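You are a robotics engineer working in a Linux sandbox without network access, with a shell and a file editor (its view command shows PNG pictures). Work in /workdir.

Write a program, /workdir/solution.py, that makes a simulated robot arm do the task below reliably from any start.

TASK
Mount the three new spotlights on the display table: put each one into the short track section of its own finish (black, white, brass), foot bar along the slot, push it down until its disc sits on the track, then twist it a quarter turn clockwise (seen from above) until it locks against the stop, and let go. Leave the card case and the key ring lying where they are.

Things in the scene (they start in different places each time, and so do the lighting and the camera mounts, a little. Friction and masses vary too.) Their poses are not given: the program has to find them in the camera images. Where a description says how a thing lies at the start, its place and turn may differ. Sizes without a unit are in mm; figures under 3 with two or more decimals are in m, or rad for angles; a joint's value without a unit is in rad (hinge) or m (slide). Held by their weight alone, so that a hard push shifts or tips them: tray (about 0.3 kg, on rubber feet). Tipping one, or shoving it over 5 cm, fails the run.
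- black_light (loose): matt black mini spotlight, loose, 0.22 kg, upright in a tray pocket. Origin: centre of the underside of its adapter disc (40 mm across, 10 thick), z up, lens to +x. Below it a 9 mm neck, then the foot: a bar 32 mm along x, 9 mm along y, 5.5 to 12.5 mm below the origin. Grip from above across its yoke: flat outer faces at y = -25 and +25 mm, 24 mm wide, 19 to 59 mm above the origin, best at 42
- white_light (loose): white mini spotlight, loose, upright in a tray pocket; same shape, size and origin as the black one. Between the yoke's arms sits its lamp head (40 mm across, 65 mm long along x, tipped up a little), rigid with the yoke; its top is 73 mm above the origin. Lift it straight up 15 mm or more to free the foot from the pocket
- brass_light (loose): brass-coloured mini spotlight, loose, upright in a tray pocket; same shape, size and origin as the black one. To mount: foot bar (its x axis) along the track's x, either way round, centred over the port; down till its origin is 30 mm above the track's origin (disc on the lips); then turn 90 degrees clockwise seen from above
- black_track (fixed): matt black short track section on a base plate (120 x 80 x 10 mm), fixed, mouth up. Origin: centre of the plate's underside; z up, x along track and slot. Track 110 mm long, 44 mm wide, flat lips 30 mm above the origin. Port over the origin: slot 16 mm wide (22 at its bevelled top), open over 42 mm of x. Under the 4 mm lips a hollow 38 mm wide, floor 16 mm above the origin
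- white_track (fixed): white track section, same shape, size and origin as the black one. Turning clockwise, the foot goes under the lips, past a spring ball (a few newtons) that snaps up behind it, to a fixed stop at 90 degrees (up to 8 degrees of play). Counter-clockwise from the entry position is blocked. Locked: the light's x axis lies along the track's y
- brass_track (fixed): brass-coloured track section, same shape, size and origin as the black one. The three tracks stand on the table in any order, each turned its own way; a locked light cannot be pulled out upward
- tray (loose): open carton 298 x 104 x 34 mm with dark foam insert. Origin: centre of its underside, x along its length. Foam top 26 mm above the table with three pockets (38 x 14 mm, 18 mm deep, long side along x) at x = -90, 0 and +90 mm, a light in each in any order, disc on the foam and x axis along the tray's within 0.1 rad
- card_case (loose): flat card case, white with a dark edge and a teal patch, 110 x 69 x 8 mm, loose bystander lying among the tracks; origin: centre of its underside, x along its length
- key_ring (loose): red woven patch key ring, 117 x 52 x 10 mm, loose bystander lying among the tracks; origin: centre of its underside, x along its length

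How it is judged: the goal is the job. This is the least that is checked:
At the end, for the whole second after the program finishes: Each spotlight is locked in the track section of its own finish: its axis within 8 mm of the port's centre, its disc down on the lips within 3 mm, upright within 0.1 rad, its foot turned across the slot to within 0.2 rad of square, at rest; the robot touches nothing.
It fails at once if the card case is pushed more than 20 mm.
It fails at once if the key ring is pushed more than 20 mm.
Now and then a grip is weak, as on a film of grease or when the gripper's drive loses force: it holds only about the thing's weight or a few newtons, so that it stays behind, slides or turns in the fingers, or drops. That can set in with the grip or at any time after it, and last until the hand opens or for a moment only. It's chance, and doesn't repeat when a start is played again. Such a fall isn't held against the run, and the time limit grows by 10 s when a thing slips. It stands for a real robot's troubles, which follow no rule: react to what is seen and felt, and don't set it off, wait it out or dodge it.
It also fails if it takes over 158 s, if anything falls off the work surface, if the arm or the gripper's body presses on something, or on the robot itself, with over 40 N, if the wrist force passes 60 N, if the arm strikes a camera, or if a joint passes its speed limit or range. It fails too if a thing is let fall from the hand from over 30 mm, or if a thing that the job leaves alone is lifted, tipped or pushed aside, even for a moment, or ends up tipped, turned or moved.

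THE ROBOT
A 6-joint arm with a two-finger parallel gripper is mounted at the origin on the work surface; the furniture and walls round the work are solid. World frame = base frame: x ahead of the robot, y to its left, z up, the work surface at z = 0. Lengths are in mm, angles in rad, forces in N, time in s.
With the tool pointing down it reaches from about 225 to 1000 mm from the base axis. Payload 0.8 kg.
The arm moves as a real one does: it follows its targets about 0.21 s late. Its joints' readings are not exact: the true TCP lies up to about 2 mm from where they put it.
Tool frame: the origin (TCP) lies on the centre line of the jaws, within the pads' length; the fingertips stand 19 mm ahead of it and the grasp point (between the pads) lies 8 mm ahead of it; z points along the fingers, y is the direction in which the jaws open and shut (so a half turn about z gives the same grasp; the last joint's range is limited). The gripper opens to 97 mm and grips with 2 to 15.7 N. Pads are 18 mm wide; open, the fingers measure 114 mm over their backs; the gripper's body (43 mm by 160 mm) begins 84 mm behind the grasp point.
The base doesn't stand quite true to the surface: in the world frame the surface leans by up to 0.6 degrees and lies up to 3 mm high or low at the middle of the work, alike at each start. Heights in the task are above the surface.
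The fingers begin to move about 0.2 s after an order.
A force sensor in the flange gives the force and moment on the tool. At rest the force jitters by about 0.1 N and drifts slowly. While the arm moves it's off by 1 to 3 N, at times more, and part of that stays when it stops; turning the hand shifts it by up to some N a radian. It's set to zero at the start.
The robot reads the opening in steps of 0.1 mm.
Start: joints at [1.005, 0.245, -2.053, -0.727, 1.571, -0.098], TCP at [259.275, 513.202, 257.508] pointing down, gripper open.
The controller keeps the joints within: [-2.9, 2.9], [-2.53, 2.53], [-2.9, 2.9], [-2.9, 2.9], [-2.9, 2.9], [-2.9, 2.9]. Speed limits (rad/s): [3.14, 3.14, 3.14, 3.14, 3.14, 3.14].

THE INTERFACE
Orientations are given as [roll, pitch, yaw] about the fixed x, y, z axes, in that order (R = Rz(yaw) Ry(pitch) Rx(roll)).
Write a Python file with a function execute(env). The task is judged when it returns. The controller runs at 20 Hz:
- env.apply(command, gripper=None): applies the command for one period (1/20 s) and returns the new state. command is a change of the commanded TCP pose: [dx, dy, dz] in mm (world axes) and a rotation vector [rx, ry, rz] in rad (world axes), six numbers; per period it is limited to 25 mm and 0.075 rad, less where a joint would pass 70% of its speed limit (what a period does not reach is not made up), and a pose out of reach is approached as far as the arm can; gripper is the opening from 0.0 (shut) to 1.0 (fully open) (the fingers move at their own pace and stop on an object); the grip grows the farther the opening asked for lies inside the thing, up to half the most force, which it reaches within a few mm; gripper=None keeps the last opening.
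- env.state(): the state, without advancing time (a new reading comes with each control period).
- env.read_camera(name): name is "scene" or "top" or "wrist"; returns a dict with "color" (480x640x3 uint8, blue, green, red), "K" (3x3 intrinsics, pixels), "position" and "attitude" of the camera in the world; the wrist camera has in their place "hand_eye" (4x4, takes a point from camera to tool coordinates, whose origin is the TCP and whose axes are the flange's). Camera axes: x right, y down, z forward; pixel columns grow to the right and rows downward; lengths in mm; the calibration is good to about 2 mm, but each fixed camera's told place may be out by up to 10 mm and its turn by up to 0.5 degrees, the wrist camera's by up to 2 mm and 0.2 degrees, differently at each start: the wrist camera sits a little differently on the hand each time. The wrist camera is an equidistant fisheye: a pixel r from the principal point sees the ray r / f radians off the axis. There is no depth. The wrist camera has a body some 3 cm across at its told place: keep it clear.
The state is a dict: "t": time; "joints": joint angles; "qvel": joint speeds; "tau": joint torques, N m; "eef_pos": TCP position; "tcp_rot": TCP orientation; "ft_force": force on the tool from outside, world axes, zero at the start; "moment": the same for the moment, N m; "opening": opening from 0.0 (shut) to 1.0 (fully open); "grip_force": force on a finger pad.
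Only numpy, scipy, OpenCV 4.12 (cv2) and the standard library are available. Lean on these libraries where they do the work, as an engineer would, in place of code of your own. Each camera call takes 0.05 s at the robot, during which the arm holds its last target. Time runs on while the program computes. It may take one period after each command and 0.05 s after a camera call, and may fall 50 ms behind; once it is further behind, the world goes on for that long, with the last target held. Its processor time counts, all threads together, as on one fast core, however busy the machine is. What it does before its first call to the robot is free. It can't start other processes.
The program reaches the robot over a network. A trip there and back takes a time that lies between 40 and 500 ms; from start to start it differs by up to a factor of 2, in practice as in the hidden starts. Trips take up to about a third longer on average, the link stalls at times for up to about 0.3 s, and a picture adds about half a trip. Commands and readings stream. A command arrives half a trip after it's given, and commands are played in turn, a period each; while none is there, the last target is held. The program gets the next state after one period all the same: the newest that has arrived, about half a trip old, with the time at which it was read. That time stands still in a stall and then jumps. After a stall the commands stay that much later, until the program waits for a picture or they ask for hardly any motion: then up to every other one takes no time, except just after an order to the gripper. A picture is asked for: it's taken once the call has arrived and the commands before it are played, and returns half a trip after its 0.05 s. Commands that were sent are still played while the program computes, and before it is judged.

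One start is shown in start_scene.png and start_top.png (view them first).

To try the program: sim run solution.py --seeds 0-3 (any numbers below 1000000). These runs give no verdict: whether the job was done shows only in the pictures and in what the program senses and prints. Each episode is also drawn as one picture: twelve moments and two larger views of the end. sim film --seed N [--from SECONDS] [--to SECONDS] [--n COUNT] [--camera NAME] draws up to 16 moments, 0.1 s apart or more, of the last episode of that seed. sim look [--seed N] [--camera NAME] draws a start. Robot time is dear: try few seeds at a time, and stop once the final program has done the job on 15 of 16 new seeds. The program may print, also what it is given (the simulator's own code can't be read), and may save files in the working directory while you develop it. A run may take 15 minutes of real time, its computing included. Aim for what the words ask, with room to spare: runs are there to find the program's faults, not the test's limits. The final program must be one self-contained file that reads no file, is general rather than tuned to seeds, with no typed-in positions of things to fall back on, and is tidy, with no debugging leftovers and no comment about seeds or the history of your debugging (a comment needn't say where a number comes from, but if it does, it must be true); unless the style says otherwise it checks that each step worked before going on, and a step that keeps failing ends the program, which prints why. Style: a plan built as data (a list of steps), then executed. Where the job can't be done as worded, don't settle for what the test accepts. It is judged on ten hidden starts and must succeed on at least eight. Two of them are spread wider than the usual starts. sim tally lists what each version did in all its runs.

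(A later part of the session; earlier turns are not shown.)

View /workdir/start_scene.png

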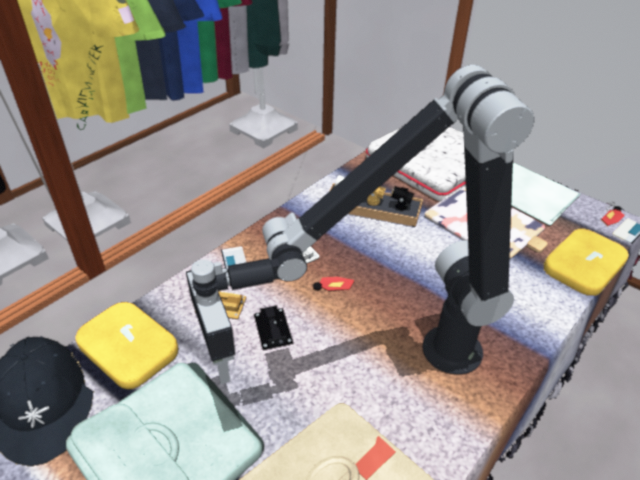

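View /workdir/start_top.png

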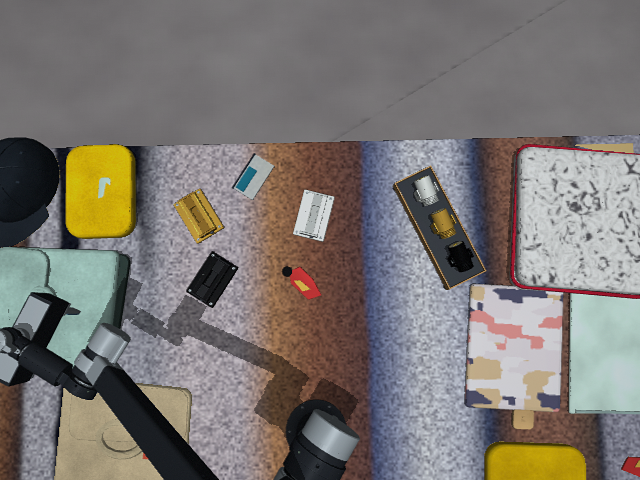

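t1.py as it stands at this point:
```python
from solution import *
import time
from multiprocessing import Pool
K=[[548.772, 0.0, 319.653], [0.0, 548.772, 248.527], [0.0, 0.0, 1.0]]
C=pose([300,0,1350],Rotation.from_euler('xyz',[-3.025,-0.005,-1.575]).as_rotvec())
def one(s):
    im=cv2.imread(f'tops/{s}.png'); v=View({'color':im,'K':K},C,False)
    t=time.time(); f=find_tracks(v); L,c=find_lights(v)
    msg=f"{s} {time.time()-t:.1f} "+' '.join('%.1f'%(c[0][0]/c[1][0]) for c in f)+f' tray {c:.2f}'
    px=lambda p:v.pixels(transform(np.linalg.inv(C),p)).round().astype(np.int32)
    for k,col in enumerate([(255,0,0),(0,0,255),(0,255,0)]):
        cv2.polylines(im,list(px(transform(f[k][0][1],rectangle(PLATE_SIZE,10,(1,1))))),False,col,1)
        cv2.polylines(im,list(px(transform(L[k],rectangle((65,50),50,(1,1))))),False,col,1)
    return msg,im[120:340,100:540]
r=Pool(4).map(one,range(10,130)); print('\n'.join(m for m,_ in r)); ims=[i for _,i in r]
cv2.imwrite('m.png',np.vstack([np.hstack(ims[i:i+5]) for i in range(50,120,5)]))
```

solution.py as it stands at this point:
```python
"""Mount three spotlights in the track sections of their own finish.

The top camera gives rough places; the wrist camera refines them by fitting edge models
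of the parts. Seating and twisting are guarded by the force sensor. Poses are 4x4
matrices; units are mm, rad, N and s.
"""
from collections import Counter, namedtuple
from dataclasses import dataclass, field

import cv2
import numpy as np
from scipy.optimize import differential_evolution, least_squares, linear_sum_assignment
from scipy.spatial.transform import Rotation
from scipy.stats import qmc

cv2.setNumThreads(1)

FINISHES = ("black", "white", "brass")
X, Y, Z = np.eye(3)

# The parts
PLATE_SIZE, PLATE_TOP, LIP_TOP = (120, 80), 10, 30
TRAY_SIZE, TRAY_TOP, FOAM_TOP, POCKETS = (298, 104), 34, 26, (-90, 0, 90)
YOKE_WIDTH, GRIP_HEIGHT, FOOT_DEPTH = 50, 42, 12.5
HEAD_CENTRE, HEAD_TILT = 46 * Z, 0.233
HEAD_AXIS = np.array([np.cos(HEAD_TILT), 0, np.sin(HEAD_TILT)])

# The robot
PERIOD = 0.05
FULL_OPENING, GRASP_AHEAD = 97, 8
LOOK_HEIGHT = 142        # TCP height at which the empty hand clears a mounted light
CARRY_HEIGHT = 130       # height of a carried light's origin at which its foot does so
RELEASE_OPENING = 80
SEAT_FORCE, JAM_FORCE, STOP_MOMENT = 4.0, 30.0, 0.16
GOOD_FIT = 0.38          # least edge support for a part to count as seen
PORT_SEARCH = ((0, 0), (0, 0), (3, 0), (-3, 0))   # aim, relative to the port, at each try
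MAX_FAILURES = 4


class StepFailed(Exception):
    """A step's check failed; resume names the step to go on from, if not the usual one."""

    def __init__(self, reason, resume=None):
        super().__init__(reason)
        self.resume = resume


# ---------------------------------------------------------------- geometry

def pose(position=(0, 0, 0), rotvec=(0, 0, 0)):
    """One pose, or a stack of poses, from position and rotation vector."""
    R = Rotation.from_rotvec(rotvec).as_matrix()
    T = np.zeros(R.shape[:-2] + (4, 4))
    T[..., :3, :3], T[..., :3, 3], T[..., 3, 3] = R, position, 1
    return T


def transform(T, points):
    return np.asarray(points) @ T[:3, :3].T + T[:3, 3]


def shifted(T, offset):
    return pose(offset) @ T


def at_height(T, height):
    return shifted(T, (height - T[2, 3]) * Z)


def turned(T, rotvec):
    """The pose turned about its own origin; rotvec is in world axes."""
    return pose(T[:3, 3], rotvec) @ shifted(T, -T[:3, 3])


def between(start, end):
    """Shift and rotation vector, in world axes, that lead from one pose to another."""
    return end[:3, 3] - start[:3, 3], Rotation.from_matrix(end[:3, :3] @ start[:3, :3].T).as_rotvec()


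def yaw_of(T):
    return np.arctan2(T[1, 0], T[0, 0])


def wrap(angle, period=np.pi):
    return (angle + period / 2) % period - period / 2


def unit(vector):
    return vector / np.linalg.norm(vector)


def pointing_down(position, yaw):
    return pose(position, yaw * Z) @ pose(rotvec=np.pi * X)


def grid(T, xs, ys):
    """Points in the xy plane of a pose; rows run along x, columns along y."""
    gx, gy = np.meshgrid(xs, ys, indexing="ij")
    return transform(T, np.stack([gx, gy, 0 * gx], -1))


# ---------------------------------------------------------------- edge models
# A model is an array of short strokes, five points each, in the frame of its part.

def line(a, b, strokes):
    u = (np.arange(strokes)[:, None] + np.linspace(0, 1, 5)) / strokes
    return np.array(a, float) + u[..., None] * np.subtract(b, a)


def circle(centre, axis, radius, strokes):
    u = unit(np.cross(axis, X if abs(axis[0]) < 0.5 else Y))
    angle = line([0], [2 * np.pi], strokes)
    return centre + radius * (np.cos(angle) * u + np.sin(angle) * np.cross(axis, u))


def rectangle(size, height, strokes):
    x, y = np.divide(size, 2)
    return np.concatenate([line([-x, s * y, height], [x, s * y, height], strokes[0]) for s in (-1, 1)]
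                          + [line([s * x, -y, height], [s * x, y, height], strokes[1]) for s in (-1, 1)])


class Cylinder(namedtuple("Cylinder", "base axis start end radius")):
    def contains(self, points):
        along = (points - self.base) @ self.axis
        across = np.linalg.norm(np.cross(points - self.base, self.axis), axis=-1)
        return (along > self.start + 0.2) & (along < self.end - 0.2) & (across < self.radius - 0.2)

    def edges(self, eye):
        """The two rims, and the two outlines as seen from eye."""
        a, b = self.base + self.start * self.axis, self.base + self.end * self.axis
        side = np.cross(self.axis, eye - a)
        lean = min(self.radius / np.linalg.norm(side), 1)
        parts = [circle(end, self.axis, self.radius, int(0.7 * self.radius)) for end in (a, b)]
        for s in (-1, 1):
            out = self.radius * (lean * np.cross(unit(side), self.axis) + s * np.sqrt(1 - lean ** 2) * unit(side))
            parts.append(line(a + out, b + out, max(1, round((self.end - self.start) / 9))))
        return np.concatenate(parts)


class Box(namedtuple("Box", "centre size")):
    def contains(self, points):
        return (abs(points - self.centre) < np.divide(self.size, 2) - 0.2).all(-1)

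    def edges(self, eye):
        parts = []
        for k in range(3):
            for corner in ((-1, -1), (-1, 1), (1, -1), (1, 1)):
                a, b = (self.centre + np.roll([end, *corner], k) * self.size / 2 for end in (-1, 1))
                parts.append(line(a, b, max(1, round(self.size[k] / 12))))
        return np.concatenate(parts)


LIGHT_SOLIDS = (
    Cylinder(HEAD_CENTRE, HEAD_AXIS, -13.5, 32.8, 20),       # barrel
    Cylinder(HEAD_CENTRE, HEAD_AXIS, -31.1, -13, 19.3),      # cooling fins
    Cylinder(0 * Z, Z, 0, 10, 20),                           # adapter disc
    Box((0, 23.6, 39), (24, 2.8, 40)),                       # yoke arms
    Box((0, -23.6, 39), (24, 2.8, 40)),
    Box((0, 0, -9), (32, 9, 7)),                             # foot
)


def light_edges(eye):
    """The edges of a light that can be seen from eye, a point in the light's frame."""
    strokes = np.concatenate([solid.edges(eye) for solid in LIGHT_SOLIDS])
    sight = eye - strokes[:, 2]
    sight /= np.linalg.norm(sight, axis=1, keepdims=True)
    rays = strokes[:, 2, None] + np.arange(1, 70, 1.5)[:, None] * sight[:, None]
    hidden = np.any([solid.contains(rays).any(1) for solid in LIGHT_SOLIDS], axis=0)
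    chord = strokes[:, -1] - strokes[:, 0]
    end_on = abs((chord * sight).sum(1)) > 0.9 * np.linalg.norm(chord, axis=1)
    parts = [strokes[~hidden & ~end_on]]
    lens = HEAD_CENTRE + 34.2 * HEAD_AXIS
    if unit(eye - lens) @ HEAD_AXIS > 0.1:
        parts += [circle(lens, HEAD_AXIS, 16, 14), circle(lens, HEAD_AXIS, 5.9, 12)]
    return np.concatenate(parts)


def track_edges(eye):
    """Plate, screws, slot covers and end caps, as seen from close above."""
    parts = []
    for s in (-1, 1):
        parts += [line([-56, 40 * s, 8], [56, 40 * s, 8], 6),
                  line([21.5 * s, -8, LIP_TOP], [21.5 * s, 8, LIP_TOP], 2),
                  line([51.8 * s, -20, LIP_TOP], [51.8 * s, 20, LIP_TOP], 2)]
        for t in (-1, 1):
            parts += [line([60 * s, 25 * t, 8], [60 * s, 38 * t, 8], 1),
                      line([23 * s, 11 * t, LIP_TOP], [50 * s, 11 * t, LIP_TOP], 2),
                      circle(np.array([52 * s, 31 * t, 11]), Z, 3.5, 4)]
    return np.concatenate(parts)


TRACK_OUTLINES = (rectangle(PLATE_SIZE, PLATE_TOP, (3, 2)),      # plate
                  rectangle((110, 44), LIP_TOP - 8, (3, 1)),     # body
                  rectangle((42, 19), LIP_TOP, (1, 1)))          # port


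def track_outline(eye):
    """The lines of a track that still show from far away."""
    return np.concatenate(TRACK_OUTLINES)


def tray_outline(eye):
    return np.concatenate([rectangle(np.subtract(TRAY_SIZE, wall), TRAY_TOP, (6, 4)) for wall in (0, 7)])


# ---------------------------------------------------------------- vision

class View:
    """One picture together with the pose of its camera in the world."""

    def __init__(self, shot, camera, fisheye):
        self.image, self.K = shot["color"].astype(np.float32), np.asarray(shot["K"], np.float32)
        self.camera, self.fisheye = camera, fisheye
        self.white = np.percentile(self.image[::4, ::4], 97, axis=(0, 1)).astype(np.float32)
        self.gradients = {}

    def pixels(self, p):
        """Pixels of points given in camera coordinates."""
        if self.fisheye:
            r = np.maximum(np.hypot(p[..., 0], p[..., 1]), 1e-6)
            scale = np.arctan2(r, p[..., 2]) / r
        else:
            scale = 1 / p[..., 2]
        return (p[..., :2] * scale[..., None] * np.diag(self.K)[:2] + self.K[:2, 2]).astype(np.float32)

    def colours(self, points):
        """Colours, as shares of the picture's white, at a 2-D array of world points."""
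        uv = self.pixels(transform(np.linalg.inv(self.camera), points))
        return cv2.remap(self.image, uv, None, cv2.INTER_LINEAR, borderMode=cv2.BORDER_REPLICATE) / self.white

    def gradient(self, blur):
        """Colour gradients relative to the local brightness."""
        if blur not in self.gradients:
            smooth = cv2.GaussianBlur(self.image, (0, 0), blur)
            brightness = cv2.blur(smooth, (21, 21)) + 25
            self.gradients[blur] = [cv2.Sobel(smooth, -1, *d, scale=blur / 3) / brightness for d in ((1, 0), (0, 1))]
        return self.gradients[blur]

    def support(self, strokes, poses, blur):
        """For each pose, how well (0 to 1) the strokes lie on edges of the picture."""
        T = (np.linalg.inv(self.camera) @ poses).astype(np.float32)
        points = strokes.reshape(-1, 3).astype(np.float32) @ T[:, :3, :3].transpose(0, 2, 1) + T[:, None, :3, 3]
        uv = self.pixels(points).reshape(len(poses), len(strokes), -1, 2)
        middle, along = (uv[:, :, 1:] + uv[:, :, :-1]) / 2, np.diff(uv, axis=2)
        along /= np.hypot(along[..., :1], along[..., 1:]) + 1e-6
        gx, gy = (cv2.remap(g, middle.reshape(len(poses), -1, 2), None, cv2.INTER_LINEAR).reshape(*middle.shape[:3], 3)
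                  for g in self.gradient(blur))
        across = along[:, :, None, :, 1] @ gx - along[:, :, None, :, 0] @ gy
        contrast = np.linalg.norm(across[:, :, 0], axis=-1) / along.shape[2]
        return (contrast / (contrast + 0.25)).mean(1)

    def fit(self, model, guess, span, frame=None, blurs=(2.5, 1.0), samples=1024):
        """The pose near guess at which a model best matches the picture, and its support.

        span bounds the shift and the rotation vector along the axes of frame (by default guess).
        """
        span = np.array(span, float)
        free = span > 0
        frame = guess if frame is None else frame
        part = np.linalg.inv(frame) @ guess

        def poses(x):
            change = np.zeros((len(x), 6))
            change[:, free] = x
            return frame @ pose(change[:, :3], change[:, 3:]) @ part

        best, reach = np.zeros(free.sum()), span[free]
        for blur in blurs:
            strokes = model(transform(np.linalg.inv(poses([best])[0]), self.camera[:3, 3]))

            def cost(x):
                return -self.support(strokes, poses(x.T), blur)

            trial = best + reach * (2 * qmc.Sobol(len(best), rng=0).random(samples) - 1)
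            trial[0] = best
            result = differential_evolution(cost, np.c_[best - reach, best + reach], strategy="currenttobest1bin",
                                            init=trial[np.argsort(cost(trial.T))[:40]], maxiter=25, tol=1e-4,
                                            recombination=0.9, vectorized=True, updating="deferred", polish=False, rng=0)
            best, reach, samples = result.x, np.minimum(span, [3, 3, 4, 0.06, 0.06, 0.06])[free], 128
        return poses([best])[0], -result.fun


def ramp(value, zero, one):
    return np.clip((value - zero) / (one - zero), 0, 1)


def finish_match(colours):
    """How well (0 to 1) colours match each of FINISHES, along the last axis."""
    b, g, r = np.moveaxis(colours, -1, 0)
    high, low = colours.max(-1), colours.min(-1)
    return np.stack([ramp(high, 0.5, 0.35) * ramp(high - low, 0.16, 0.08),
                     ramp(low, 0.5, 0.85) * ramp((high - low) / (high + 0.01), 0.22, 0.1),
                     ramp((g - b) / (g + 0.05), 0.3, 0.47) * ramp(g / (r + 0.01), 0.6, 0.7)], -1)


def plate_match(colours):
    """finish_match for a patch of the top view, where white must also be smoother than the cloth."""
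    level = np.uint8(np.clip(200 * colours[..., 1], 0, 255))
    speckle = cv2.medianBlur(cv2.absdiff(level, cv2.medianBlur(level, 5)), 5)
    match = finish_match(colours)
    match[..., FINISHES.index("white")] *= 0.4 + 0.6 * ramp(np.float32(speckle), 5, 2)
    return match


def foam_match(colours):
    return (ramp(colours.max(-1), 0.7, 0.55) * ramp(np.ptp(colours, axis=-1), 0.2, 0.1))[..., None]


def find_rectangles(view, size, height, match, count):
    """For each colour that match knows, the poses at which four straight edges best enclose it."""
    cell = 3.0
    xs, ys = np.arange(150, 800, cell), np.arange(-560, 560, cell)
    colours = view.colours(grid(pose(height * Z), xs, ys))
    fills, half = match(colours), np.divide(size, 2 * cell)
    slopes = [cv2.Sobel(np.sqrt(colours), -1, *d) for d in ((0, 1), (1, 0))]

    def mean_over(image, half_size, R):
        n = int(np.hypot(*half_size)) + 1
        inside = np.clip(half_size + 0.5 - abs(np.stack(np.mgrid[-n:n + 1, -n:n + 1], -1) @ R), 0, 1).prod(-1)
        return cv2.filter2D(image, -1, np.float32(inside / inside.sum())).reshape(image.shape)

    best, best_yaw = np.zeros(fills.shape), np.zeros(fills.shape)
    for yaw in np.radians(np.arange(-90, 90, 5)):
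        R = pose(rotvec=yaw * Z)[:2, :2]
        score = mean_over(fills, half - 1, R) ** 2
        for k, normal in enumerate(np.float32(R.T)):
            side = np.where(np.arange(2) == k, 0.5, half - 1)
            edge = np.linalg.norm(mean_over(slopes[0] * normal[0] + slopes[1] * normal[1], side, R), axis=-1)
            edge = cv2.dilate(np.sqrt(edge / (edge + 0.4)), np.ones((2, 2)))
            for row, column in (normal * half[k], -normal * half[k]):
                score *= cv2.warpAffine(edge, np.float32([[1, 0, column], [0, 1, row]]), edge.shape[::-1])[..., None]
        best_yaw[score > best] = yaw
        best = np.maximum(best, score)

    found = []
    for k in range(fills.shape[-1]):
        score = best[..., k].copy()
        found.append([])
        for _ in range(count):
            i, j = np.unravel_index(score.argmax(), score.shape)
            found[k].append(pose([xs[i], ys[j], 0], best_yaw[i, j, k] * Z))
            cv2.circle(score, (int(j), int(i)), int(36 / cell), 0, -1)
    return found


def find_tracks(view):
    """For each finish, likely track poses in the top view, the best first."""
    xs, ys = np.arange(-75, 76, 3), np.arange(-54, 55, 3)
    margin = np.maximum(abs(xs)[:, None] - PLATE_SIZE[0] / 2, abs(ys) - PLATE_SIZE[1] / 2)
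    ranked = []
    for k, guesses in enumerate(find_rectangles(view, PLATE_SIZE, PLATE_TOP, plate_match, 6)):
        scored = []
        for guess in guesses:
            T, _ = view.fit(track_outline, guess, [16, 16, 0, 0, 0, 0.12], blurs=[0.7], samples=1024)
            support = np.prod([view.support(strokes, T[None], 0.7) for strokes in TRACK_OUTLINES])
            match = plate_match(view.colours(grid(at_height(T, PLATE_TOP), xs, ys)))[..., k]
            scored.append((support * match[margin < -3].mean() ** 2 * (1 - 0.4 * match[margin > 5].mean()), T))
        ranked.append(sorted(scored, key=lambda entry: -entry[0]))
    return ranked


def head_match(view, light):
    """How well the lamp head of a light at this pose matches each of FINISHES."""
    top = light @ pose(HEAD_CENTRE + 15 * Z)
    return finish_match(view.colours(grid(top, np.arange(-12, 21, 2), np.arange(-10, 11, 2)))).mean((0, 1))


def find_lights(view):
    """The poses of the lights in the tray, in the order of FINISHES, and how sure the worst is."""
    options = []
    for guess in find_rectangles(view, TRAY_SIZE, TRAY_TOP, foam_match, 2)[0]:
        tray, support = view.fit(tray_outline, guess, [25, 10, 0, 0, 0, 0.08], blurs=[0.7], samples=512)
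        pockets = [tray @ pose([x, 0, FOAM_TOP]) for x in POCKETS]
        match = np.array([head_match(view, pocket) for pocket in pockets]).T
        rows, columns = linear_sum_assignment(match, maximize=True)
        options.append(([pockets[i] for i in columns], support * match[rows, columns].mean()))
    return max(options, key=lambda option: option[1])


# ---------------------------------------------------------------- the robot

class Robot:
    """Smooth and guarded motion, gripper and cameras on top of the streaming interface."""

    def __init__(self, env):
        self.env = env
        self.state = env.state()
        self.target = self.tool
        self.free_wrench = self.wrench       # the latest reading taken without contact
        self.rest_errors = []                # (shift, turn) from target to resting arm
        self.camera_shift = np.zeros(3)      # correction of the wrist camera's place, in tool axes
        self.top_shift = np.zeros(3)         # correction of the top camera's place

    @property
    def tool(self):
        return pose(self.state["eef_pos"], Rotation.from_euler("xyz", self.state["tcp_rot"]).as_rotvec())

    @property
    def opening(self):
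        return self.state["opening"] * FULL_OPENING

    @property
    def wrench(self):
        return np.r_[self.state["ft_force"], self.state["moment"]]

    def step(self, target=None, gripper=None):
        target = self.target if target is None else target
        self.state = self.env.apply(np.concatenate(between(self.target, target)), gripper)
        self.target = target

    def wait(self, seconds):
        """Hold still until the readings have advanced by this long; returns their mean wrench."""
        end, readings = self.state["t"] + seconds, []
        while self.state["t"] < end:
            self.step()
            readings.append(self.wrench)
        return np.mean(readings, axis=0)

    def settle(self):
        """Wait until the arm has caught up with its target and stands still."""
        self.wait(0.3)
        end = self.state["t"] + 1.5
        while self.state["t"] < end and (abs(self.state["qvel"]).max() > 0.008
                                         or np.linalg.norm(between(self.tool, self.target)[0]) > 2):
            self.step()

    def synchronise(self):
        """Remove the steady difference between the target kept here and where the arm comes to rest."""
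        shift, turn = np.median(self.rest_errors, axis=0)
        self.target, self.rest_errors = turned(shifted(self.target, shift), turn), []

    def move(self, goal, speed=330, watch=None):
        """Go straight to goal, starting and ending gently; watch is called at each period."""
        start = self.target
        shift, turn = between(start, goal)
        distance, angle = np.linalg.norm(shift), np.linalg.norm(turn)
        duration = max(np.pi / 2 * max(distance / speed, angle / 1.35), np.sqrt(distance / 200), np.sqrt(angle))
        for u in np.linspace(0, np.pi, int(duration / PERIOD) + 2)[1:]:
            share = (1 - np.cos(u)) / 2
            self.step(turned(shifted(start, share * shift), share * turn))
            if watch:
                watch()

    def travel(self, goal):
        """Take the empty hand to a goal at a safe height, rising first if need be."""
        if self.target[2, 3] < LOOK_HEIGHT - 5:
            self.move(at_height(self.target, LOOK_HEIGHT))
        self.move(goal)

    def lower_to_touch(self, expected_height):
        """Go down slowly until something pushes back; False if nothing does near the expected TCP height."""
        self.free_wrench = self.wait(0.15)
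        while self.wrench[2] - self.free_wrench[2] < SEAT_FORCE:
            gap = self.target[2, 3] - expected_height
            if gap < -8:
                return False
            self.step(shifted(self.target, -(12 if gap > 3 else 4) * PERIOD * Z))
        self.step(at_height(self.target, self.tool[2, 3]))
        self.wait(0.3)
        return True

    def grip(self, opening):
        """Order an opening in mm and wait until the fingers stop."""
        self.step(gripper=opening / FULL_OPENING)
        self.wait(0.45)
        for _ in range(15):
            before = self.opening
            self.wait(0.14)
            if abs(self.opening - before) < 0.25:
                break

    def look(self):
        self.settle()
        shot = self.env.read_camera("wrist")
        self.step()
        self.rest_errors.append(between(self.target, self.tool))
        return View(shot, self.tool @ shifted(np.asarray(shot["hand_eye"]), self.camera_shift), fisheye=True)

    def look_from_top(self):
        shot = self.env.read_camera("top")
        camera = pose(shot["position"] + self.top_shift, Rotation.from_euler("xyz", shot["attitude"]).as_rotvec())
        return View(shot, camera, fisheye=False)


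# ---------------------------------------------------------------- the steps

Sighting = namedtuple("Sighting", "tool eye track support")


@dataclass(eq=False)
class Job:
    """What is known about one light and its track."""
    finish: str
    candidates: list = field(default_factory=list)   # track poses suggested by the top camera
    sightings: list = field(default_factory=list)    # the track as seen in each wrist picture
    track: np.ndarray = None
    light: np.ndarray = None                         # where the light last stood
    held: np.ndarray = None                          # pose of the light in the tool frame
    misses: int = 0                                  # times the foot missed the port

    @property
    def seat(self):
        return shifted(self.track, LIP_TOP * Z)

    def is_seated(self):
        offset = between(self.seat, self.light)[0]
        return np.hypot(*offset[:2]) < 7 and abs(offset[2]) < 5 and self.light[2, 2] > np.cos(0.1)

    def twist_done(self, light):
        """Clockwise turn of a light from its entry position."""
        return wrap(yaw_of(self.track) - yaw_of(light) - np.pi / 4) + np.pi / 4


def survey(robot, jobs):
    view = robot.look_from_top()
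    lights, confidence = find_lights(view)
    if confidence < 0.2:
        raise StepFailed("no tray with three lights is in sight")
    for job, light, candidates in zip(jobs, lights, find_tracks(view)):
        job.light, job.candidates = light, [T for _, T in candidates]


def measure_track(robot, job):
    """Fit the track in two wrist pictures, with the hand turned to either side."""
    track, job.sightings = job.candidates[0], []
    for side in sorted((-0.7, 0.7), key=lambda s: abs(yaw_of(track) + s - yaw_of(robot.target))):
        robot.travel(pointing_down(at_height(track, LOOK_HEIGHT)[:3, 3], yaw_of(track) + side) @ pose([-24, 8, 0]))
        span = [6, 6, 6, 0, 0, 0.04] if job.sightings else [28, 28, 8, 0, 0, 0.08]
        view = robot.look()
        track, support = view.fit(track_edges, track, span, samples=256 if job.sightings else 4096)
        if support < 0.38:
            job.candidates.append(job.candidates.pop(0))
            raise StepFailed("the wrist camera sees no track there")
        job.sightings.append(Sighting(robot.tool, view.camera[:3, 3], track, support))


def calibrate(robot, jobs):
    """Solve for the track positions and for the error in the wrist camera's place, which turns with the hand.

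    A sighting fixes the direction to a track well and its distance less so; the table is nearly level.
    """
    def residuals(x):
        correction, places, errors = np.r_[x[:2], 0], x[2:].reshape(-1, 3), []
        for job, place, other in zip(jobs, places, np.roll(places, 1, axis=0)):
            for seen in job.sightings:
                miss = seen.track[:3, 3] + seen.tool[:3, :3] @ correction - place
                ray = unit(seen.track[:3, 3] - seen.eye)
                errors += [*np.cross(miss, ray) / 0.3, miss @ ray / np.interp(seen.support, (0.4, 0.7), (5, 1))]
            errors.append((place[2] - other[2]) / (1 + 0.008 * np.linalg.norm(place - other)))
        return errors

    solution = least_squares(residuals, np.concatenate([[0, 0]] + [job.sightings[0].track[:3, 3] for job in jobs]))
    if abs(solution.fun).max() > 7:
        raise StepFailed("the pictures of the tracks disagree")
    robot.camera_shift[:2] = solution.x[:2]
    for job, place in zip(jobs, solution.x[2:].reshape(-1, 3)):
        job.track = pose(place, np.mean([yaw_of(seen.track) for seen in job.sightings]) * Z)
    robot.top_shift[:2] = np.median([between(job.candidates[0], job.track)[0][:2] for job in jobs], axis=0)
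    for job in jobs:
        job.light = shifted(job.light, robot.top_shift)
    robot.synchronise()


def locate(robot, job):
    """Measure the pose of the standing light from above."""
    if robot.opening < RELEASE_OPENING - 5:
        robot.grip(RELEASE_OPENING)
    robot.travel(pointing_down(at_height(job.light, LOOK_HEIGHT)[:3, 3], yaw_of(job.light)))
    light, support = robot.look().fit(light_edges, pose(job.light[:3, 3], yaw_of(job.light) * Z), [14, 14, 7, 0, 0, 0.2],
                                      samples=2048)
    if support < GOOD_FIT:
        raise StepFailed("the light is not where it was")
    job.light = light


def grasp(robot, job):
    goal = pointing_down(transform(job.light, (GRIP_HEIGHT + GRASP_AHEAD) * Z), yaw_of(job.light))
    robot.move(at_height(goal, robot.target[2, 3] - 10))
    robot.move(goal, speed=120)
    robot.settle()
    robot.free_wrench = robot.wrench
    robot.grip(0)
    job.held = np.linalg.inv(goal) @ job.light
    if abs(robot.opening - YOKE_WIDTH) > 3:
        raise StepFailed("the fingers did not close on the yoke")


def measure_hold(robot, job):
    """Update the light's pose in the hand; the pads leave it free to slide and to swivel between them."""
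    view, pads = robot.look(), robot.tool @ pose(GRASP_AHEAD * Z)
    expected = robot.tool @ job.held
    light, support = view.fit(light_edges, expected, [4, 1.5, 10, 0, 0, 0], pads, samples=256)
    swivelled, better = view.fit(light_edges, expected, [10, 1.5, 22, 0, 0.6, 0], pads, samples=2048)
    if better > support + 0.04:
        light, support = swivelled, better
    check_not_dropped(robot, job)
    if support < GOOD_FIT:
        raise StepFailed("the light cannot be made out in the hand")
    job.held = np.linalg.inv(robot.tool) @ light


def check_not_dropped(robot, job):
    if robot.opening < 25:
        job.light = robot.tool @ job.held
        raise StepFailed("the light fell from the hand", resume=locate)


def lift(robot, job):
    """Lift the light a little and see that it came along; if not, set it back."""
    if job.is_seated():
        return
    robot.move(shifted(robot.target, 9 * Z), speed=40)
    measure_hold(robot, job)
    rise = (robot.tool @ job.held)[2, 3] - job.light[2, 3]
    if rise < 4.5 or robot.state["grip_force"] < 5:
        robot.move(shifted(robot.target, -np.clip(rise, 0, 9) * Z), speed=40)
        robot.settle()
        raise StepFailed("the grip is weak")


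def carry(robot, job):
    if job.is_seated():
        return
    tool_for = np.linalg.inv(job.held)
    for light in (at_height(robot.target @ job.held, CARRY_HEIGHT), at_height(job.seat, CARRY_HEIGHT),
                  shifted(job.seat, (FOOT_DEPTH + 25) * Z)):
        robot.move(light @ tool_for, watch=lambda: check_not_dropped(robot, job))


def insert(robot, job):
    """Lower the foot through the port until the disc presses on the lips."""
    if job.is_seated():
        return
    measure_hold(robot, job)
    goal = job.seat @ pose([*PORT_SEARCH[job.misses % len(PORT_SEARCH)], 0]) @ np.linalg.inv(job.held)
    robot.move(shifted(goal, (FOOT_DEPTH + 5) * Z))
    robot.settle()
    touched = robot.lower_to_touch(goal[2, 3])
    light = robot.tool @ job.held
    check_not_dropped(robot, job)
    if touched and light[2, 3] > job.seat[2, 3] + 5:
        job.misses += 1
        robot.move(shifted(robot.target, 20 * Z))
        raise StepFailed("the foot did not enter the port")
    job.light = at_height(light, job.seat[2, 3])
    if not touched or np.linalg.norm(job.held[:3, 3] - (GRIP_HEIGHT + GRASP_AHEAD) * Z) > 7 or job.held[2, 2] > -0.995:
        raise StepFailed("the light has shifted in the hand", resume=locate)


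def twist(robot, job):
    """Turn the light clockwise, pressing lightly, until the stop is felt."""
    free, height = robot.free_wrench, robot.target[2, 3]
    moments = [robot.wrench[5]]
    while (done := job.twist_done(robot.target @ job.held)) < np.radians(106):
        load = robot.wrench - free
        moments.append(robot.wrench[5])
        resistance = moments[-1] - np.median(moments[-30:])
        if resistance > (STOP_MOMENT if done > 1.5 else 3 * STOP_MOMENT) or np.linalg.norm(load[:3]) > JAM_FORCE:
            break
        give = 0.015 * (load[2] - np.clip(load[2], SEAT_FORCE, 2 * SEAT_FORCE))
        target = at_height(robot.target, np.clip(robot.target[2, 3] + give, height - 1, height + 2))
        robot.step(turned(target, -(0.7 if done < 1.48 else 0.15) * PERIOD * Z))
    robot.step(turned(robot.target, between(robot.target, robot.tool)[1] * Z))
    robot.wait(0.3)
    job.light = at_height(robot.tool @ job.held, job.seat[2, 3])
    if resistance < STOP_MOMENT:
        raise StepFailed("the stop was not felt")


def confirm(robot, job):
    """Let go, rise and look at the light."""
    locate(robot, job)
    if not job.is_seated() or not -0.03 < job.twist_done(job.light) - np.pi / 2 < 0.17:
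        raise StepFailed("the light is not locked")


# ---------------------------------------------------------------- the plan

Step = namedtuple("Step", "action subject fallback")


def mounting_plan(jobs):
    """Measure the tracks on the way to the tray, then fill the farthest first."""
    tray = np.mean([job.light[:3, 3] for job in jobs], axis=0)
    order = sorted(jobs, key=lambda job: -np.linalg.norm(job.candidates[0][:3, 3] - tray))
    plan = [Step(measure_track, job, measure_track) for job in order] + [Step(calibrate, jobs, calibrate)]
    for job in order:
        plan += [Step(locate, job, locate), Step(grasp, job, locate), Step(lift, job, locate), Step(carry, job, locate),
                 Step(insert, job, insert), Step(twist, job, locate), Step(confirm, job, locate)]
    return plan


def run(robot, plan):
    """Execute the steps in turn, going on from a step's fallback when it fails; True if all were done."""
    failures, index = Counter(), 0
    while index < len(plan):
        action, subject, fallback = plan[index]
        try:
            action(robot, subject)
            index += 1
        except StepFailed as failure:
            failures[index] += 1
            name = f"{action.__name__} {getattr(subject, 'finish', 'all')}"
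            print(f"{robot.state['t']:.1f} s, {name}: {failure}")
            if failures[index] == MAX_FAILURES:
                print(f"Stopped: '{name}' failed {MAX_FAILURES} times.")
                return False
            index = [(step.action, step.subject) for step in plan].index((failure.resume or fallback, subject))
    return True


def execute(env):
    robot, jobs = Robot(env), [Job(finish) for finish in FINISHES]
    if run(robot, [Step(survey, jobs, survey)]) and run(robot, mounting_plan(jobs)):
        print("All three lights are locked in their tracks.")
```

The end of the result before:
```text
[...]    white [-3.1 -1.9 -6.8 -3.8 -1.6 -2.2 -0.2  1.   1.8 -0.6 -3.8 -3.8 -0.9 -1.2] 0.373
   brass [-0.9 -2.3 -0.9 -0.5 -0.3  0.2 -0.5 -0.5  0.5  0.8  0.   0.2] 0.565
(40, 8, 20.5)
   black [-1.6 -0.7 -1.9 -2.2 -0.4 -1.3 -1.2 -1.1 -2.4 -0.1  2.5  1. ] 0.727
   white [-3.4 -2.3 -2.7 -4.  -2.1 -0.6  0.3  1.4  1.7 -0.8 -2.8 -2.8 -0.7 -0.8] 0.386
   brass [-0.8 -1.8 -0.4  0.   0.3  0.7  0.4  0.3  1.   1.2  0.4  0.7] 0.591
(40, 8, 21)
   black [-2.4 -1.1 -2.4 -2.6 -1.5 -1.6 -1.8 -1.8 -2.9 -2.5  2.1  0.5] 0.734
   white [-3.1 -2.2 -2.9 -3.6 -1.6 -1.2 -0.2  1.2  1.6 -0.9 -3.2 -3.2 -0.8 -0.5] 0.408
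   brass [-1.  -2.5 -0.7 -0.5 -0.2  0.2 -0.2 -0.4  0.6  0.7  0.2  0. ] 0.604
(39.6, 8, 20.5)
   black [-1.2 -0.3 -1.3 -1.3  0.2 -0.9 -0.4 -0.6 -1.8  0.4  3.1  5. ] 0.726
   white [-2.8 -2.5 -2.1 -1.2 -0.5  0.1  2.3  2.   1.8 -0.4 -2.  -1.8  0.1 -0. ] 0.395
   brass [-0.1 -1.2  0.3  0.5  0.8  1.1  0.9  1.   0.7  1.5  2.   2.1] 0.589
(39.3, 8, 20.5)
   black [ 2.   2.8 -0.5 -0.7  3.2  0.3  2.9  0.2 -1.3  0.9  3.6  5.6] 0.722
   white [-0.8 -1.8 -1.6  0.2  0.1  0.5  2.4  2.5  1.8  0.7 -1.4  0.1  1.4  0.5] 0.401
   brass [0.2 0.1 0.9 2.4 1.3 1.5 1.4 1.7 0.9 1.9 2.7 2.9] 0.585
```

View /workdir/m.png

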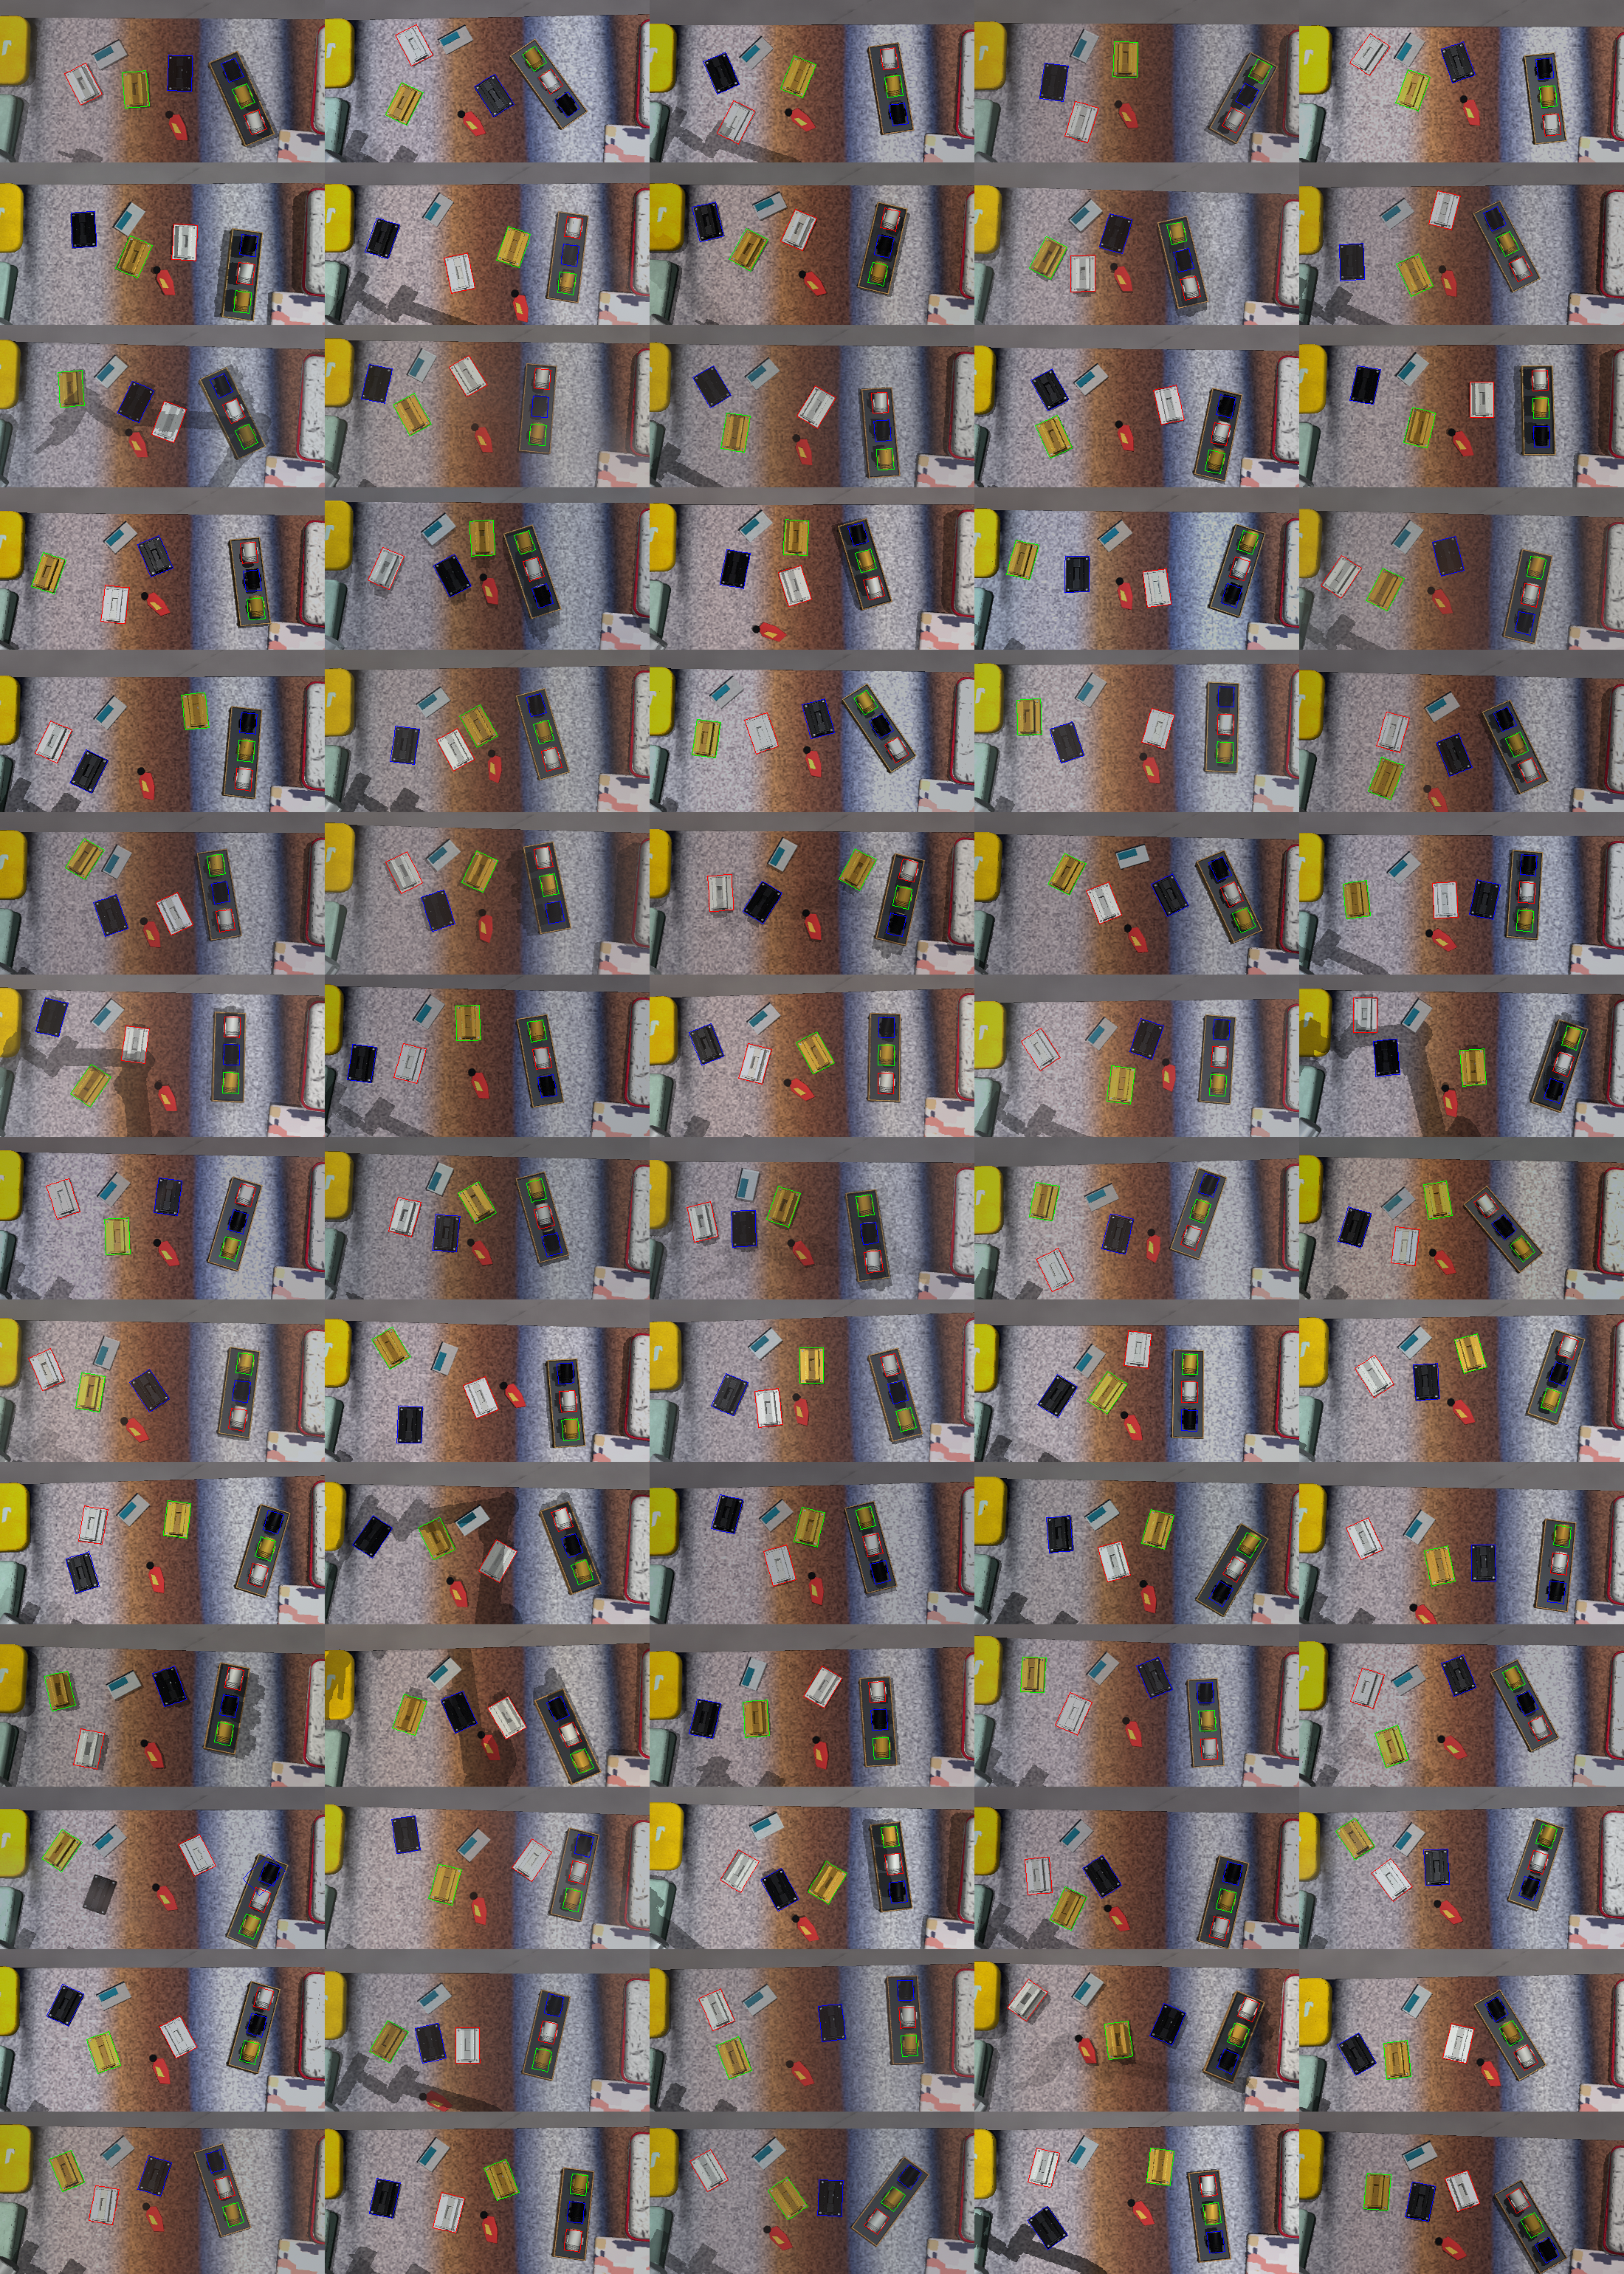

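```bash
cd /workdir; python3 - <<'E'
s=open('solution.py').read()
def r(a,b):
    global s
    assert a in s,a
    s=s.replace(a,b)
r("height, match, count):","height, match, count, taken=()):")
r('''    found = []
    for k in range(fills''','''    for T in taken:
        best[np.hypot(xs[:, None] - T[0, 3], ys - T[1, 3]) < 85] = 0
    found = []
    for k in range(fills''')
r('best enclose it."""','best enclose it.\n\n    Places next to the poses in taken are left out.\n    """')
r("def find_tracks(view):","def find_tracks(view, lights):"); r("plate_match, 6)","plate_match, 6, lights)"); r("find_tracks(view))","find_tracks(view, lights))")
r("ramp(high, 0.5, 0.35)","ramp(high, 0.58, 0.38)")
r("line([-56, 40 * s, 8], [56, 40 * s, 8], 6),","line([-56, 39.6 * s, 8], [56, 39.6 * s, 8], 6),\n                  circle(np.array([0, 21 * s, LIP_TOP]), Z, 1.1, 4),")
r("[60 * s, 25 * t, 8], [60 * s, 38 * t, 8]","[59.6 * s, 25 * t, 8], [59.6 * s, 38 * t, 8]")
r("Plate, screws, slot covers and end caps","Plate, screws, port marks, slot covers and end caps")
r("if support < 0.38:","if support < TRACK_FIT:")
r("GOOD_FIT = 0.38          #","TRACK_FIT, LIGHT_FIT = 0.34, 0.38                 #"); r("GOOD_FIT","LIGHT_FIT")
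r("job.seat[2, 3] + 5:","job.seat[2, 3] + 6:"); r("abs(offset[2]) < 5","abs(offset[2]) < 7")
r("[14, 14, 7, 0, 0, 0.2]","[14, 14, 8, 0, 0, 0.2]")
open('solution.py','w').write(s)
E
sed -i 's/f=find_tracks(v); L,c=find_lights(v)/L,c=find_lights(v); f=find_tracks(v,L)/' t1.py
OPENBLAS_NUM_THREADS=1 python3 t1.py > o.txt; for k in 3 4 7; do sort -n -k$k o.txt | head -3; echo; done
sed -i "s/^_SHOW=.*/_SHOW='insert confirm search calibrate'.split()/; s/'fit %.2f'/'%.2f'/" dbg.py
cat solution.py dbg.py > dev.py; sim run dev.py --seeds 12,64,200-205 | grep -v "printed:\|drawn" | cut -c1-170
```

```text
58 2.4 1.2 3.1 3.8 tray 0.63
41 2.4 1.3 3.1 9.7 tray 0.53
72 2.3 1.6 9.6 6.6 tray 0.64

105 2.3 6.5 1.0 15.0 tray 0.69
57 2.3 5.5 1.8 12.1 tray 0.69
106 2.2 2.1 2.1 5.8 tray 0.63

20 2.3 4.2 12.4 10.8 tray 0.46
71 2.3 1.8 23.5 7.3 tray 0.51
41 2.4 1.3 3.1 9.7 tray 0.53

seed 12: ran (89.28 s, 5.3 s of it while the program computed)
  peaks (forces smoothed over 0.04 s; joint_speed as a share of its limit): {'wrist_N': 16.93, 'joint_speed': 0.49}
    18.0 calibrate  0.46 0.43 0.63 0.63 0.76 0.76 (array([-2.007, -1.578,  0.   ]), array([-0.477, -7.269,  0.   ]))
    34.9 insert white 0.65 0.63 0.64 0.56 0.56 held [ -0.7   0.1 -50.8  -0.    0.    0. ] op 50.2 gf 7.9 rel [ 0.7    0.9    0.     0.003 -0.003 -0.   ]
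    41.8 confirm white 0.55  rel [-0.     1.9    0.5    0.     0.    -1.638]
    58.9 insert brass 0.64 0.63 0.63 0.59 0.61 held [ -0.6   0.2 -50.4  -0.    0.    0. ] op 50.2 gf 7.8 rel [ 1.2    0.2    0.     0.    -0.005 -0.002]
    65.5 confirm brass 0.62  rel [ 0.6    0.9   -0.2    0.     0.    -1.668]
    81.1 insert black 0.62 0.62 0.63 0.64 0.64 held [ -0.1   0.  -49.   -0.    0.    0. ] op 50.2 gf 7.8 rel [ 1.2   -0.4    0.    -0.002 -0.005 -0.002]
    87.8 confirm black 0.64  rel [ 0.9    1.1   -0.8    0.     0.    -1.665]
    All three lights are locked in their tracks.
    d/r_278753.pkl
seed 64: ran (16.64 s, 3.4 s of it while the program computed)
  peaks (forces smoothed over 0.04 s; joint_speed as a share of its limit): {'wrist_N': 0.46, 'joint_speed': 0.52}
    5.7 s, measure_track white: the wrist camera sees no track there
    7.2 s, measure_track white: the wrist camera sees no track there
    12.2 s, measure_track white: the wrist camera sees no track there
    15.2 s, measure_track white: the wrist camera sees no track there
    Stopped: 'measure_track white' failed 4 times.
    d/r_314342.pkl
seed 200: ran (89.64 s, 5.53 s of it while the program computed)
  peaks (forces smoothed over 0.04 s; joint_speed as a share of its limit): {'wrist_N': 16.47, 'joint_speed': 0.54}
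    17.5 calibrate  0.79 0.78 0.65 0.65 0.48 0.54 (array([-1.822, -1.354,  0.   ]), array([6.176, 8.409, 0.   ]))
    32.1 insert black 0.63 0.61 0.63 0.64 0.65 held [ -0.5   0.3 -49.   -0.    0.   -0. ] op 50.2 gf 7.9 rel [ 0.3    0.9    0.     0.002 -0.002  0.   ]
    38.8 confirm black 0.61  rel [ 0.3    1.8    1.8    0.     0.    -1.665]
    46.9 s, lift brass: the grip is weak
    61.2 insert brass 0.64 0.63 0.65 0.64 0.63 0.64 0.64 0.65 held [ -0.9   0.3 -51.1   0.    0.    0. ] op 50.2 gf 7.8 rel [ 1.1    0.2    0.     0.    -0.004 -0.   ]
    67.9 confirm brass 0.61  rel [ 0.7    1.     0.9    0.     0.    -1.667]
    81.6 insert white 0.66 0.63 0.64 0.63 0.64 held [ -0.1   0.4 -53.1   0.    0.    0. ] op 50.2 gf 7.9 rel [ 1.2   -0.     0.    -0.001 -0.004  0.   ]
    88.2 confirm white 0.54  rel [ 0.4    0.4    0.3    0.     0.    -1.668]
    All three lights are locked in their tracks.
    d/r_292679.pkl
seed 201: ran (87.12 s, 5.37 s of it while the program computed)
  peaks (forces smoothed over 0.04 s; joint_speed as a share of its limit): {'wrist_N': 16.69, 'joint_speed': 0.51}
    18.6 calibrate  0.65 0.64 0.77 0.78 0.49 0.51 (array([-1.089, -1.869,  0.   ]), array([ 1.193, -5.969,  0.   ]))
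    34.6 insert brass 0.64 0.63 0.65 0.64 0.65 held [ -0.6   0.6 -50.8  -0.    0.   -0. ] op 50.2 gf 7.9 rel [ 1.1    0.4    0.     0.    -0.005 -0.   ]
    41.4 confirm brass 0.59  rel [ 1.     0.4    0.4    0.     0.    -1.663]
    57.6 insert black 0.63 0.61 0.63 0.63 0.64 held [ -0.1   0.7 -49.4  -0.    0.    0. ] op 50.2 gf 7.8 rel [ 1.3   -0.5    0.    -0.003 -0.006 -0.   ]
    64.4 confirm black 0.61  rel [ 0.5   -0.4    0.1    0.     0.    -1.651]
    78.6 insert white 0.65 0.65 0.66 0.59 0.60 held [ -0.7   0.6 -51.2  -0.    0.    0. ] op 50.2 gf 7.9 rel [ 1.3   -0.3    0.    -0.002 -0.006 -0.   ]
    85.6 confirm white 0.57  rel [ 1.2    0.4    3.2    0.     0.    -1.664]
    All three lights are locked in their tracks.
    d/r_266620.pkl
seed 202: ran (88.54 s, 5.19 s of it while the program computed)
  peaks (forces smoothed over 0.04 s; joint_speed as a share of its limit): {'wrist_N': 15.54, 'joint_speed': 0.6}
    18.2 calibrate  0.78 0.80 0.65 0.64 0.53 0.53 (array([ 0.045, -1.32 ,  0.   ]), array([-6.025,  2.38 ,  0.   ]))
    34.3 insert black 0.61 0.62 0.64 0.62 0.63 held [ -0.4   0.5 -50.5   0.    0.   -0. ] op 50.2 gf 7.8 rel [ 0.2    0.3    0.    -0.    -0.002 -0.   ]
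    41.3 confirm black 0.61  rel [ 0.4    0.1    0.6    0.     0.    -1.651]
    57.9 insert brass 0.60 0.59 0.59 0.57 0.59 held [ -0.    0.5 -50.3  -0.    0.    0. ] op 50.2 gf 7.9 rel [ 1.5    0.4    0.     0.    -0.007 -0.   ]
    64.9 confirm brass 0.58  rel [ 0.9   -1.2    0.2    0.     0.    -1.653]
    80.2 insert white 0.60 0.57 0.57 0.56 0.57 held [ -0.2   0.7 -49.2   0.    0.   -0. ] op 50.2 gf 7.9 rel [ 1.5    0.3    0.     0.    -0.006 -0.003]
    87.0 confirm white 0.51  rel [ 1.5   -1.1    0.3    0.     0.    -1.666]
    All three lights are locked in their tracks.
    d/r_300447.pkl
seed 203: ran (86.05 s, 5.04 s of it while the program computed)
  peaks (forces smoothed over 0.04 s; joint_speed as a share of its limit): {'wrist_N': 15.97, 'joint_speed': 0.58}
    17.6 calibrate  0.64 0.63 0.75 0.74 0.49 0.45 (array([-1.209, -2.214,  0.   ]), array([  3.996, -16.073,   0.   ]))
    33.3 insert brass 0.60 0.58 0.59 0.61 0.62 held [ -0.7   0.4 -50.7  -0.    0.   -0. ] op 50.2 gf 7.9 rel [ 0.5    0.9    0.     0.002 -0.003  0.   ]
    40.1 confirm brass 0.56  rel [ 0.3   1.9  -0.8   0.    0.   -1.66]
    56.2 insert black 0.60 0.60 0.61 0.61 0.63 held [ -0.3   0.3 -49.9  -0.    0.   -0. ] op 50.2 gf 7.8 rel [ 1.2   -0.1    0.    -0.001 -0.005 -0.   ]
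    62.8 confirm black 0.55  rel [ 0.9   -0.    -0.8    0.     0.    -1.656]
    77.8 insert white 0.60 0.58 0.59 0.55 0.57 held [ -0.5   0.4 -50.5  -0.    0.   -0. ] op 50.2 gf 7.9 rel [ 1.1    0.2    0.    -0.001 -0.005 -0.   ]
    84.5 confirm white 0.51  rel [ 0.5    0.6    0.     0.     0.    -1.671]
    All three lights are locked in their tracks.
    d/r_269934.pkl
seed 204: ran (83.83 s, 5.28 s of it while the program computed)
  peaks (forces smoothed over 0.04 s; joint_speed as a share of its limit): {'wrist_N': 17.15, 'joint_speed': 0.53}
    18.1 calibrate  0.69 0.67 0.76 0.78 0.56 0.55 (array([-1.132, -1.273,  0.   ]), array([-5.636,  5.861,  0.   ]))
    33.7 insert brass 0.64 0.65 0.66 0.67 0.68 held [ -0.6   0.2 -50.5   0.    0.   -0. ] op 50.2 gf 7.8 rel [ 0.9    0.4    0.     0.001 -0.004 -0.   ]
    39.9 confirm brass 0.57  rel [ 0.9   0.8  -0.8   0.    0.   -1.62]
    55.4 insert black 0.67 0.65 0.66 0.64 0.66 held [ -0.1   0.1 -49.    0.    0.    0. ] op 50.2 gf 7.8 rel [ 1.2    0.3    0.    -0.001 -0.005  0.   ]
    62.0 confirm black 0.61  rel [ 0.5    0.6   -1.4    0.     0.    -1.664]
    75.8 insert white 0.64 0.65 0.66 0.56 0.59 held [  0.5   0.2 -55.4  -0.    0.    0. ] op 50.2 gf 7.9 rel [ 1.1   -0.2    0.    -0.002 -0.004 -0.   ]
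    82.3 confirm white 0.53  rel [ 0.5   -0.6    1.4    0.     0.    -1.669]
    All three lights are locked in their tracks.
    d/r_272372.pkl
seed 205: ran (92.04 s, 5.5 s of it while the program computed)
  peaks (forces smoothed over 0.04 s; joint_speed as a share of its limit): {'wrist_N': 15.48, 'joint_speed': 0.6}
    17.7 calibrate  0.52 0.52 0.66 0.66 0.79 0.79 (array([-2.852, -1.136,  0.   ]), array([-0.004, -2.651,  0.   ]))
    32.9 insert white 0.66 0.63 0.65 0.55 0.57 held [ -0.4   0.7 -51.3  -0.    0.    0. ] op 50.2 gf 7.9 rel [ 0.9   -0.1    0.    -0.001 -0.005 -0.   ]
    39.2 confirm white 0.52  rel [ 0.8   -0.1    1.     0.     0.    -1.673]
    55.8 insert brass 0.67 0.62 0.63 0.63 0.66 held [ -0.4   0.7 -50.7   0.    0.   -0. ] op 50.2 gf 7.9 rel [ 1.2    0.4    0.     0.001 -0.005 -0.001]
    62.4 confirm brass 0.60  rel [ 0.9   -0.3    0.2    0.     0.    -1.658]
    70.5 s, lift black: the grip is weak
    84.1 insert black 0.66 0.66 0.66 0.66 0.65 0.66 0.63 0.66 held [ -0.5   0.4 -50.6  -0.    0.   -0. ] op 50.2 gf 7.9 rel [ 0.9    0.4    0.    -0.    -0.005  0.   ]
    90.5 confirm black 0.60  rel [ 0.6    0.5    0.4    0.     0.    -1.665]
    All three lights are locked in their tracks.
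    d/r_275030.pkl
8 run
```

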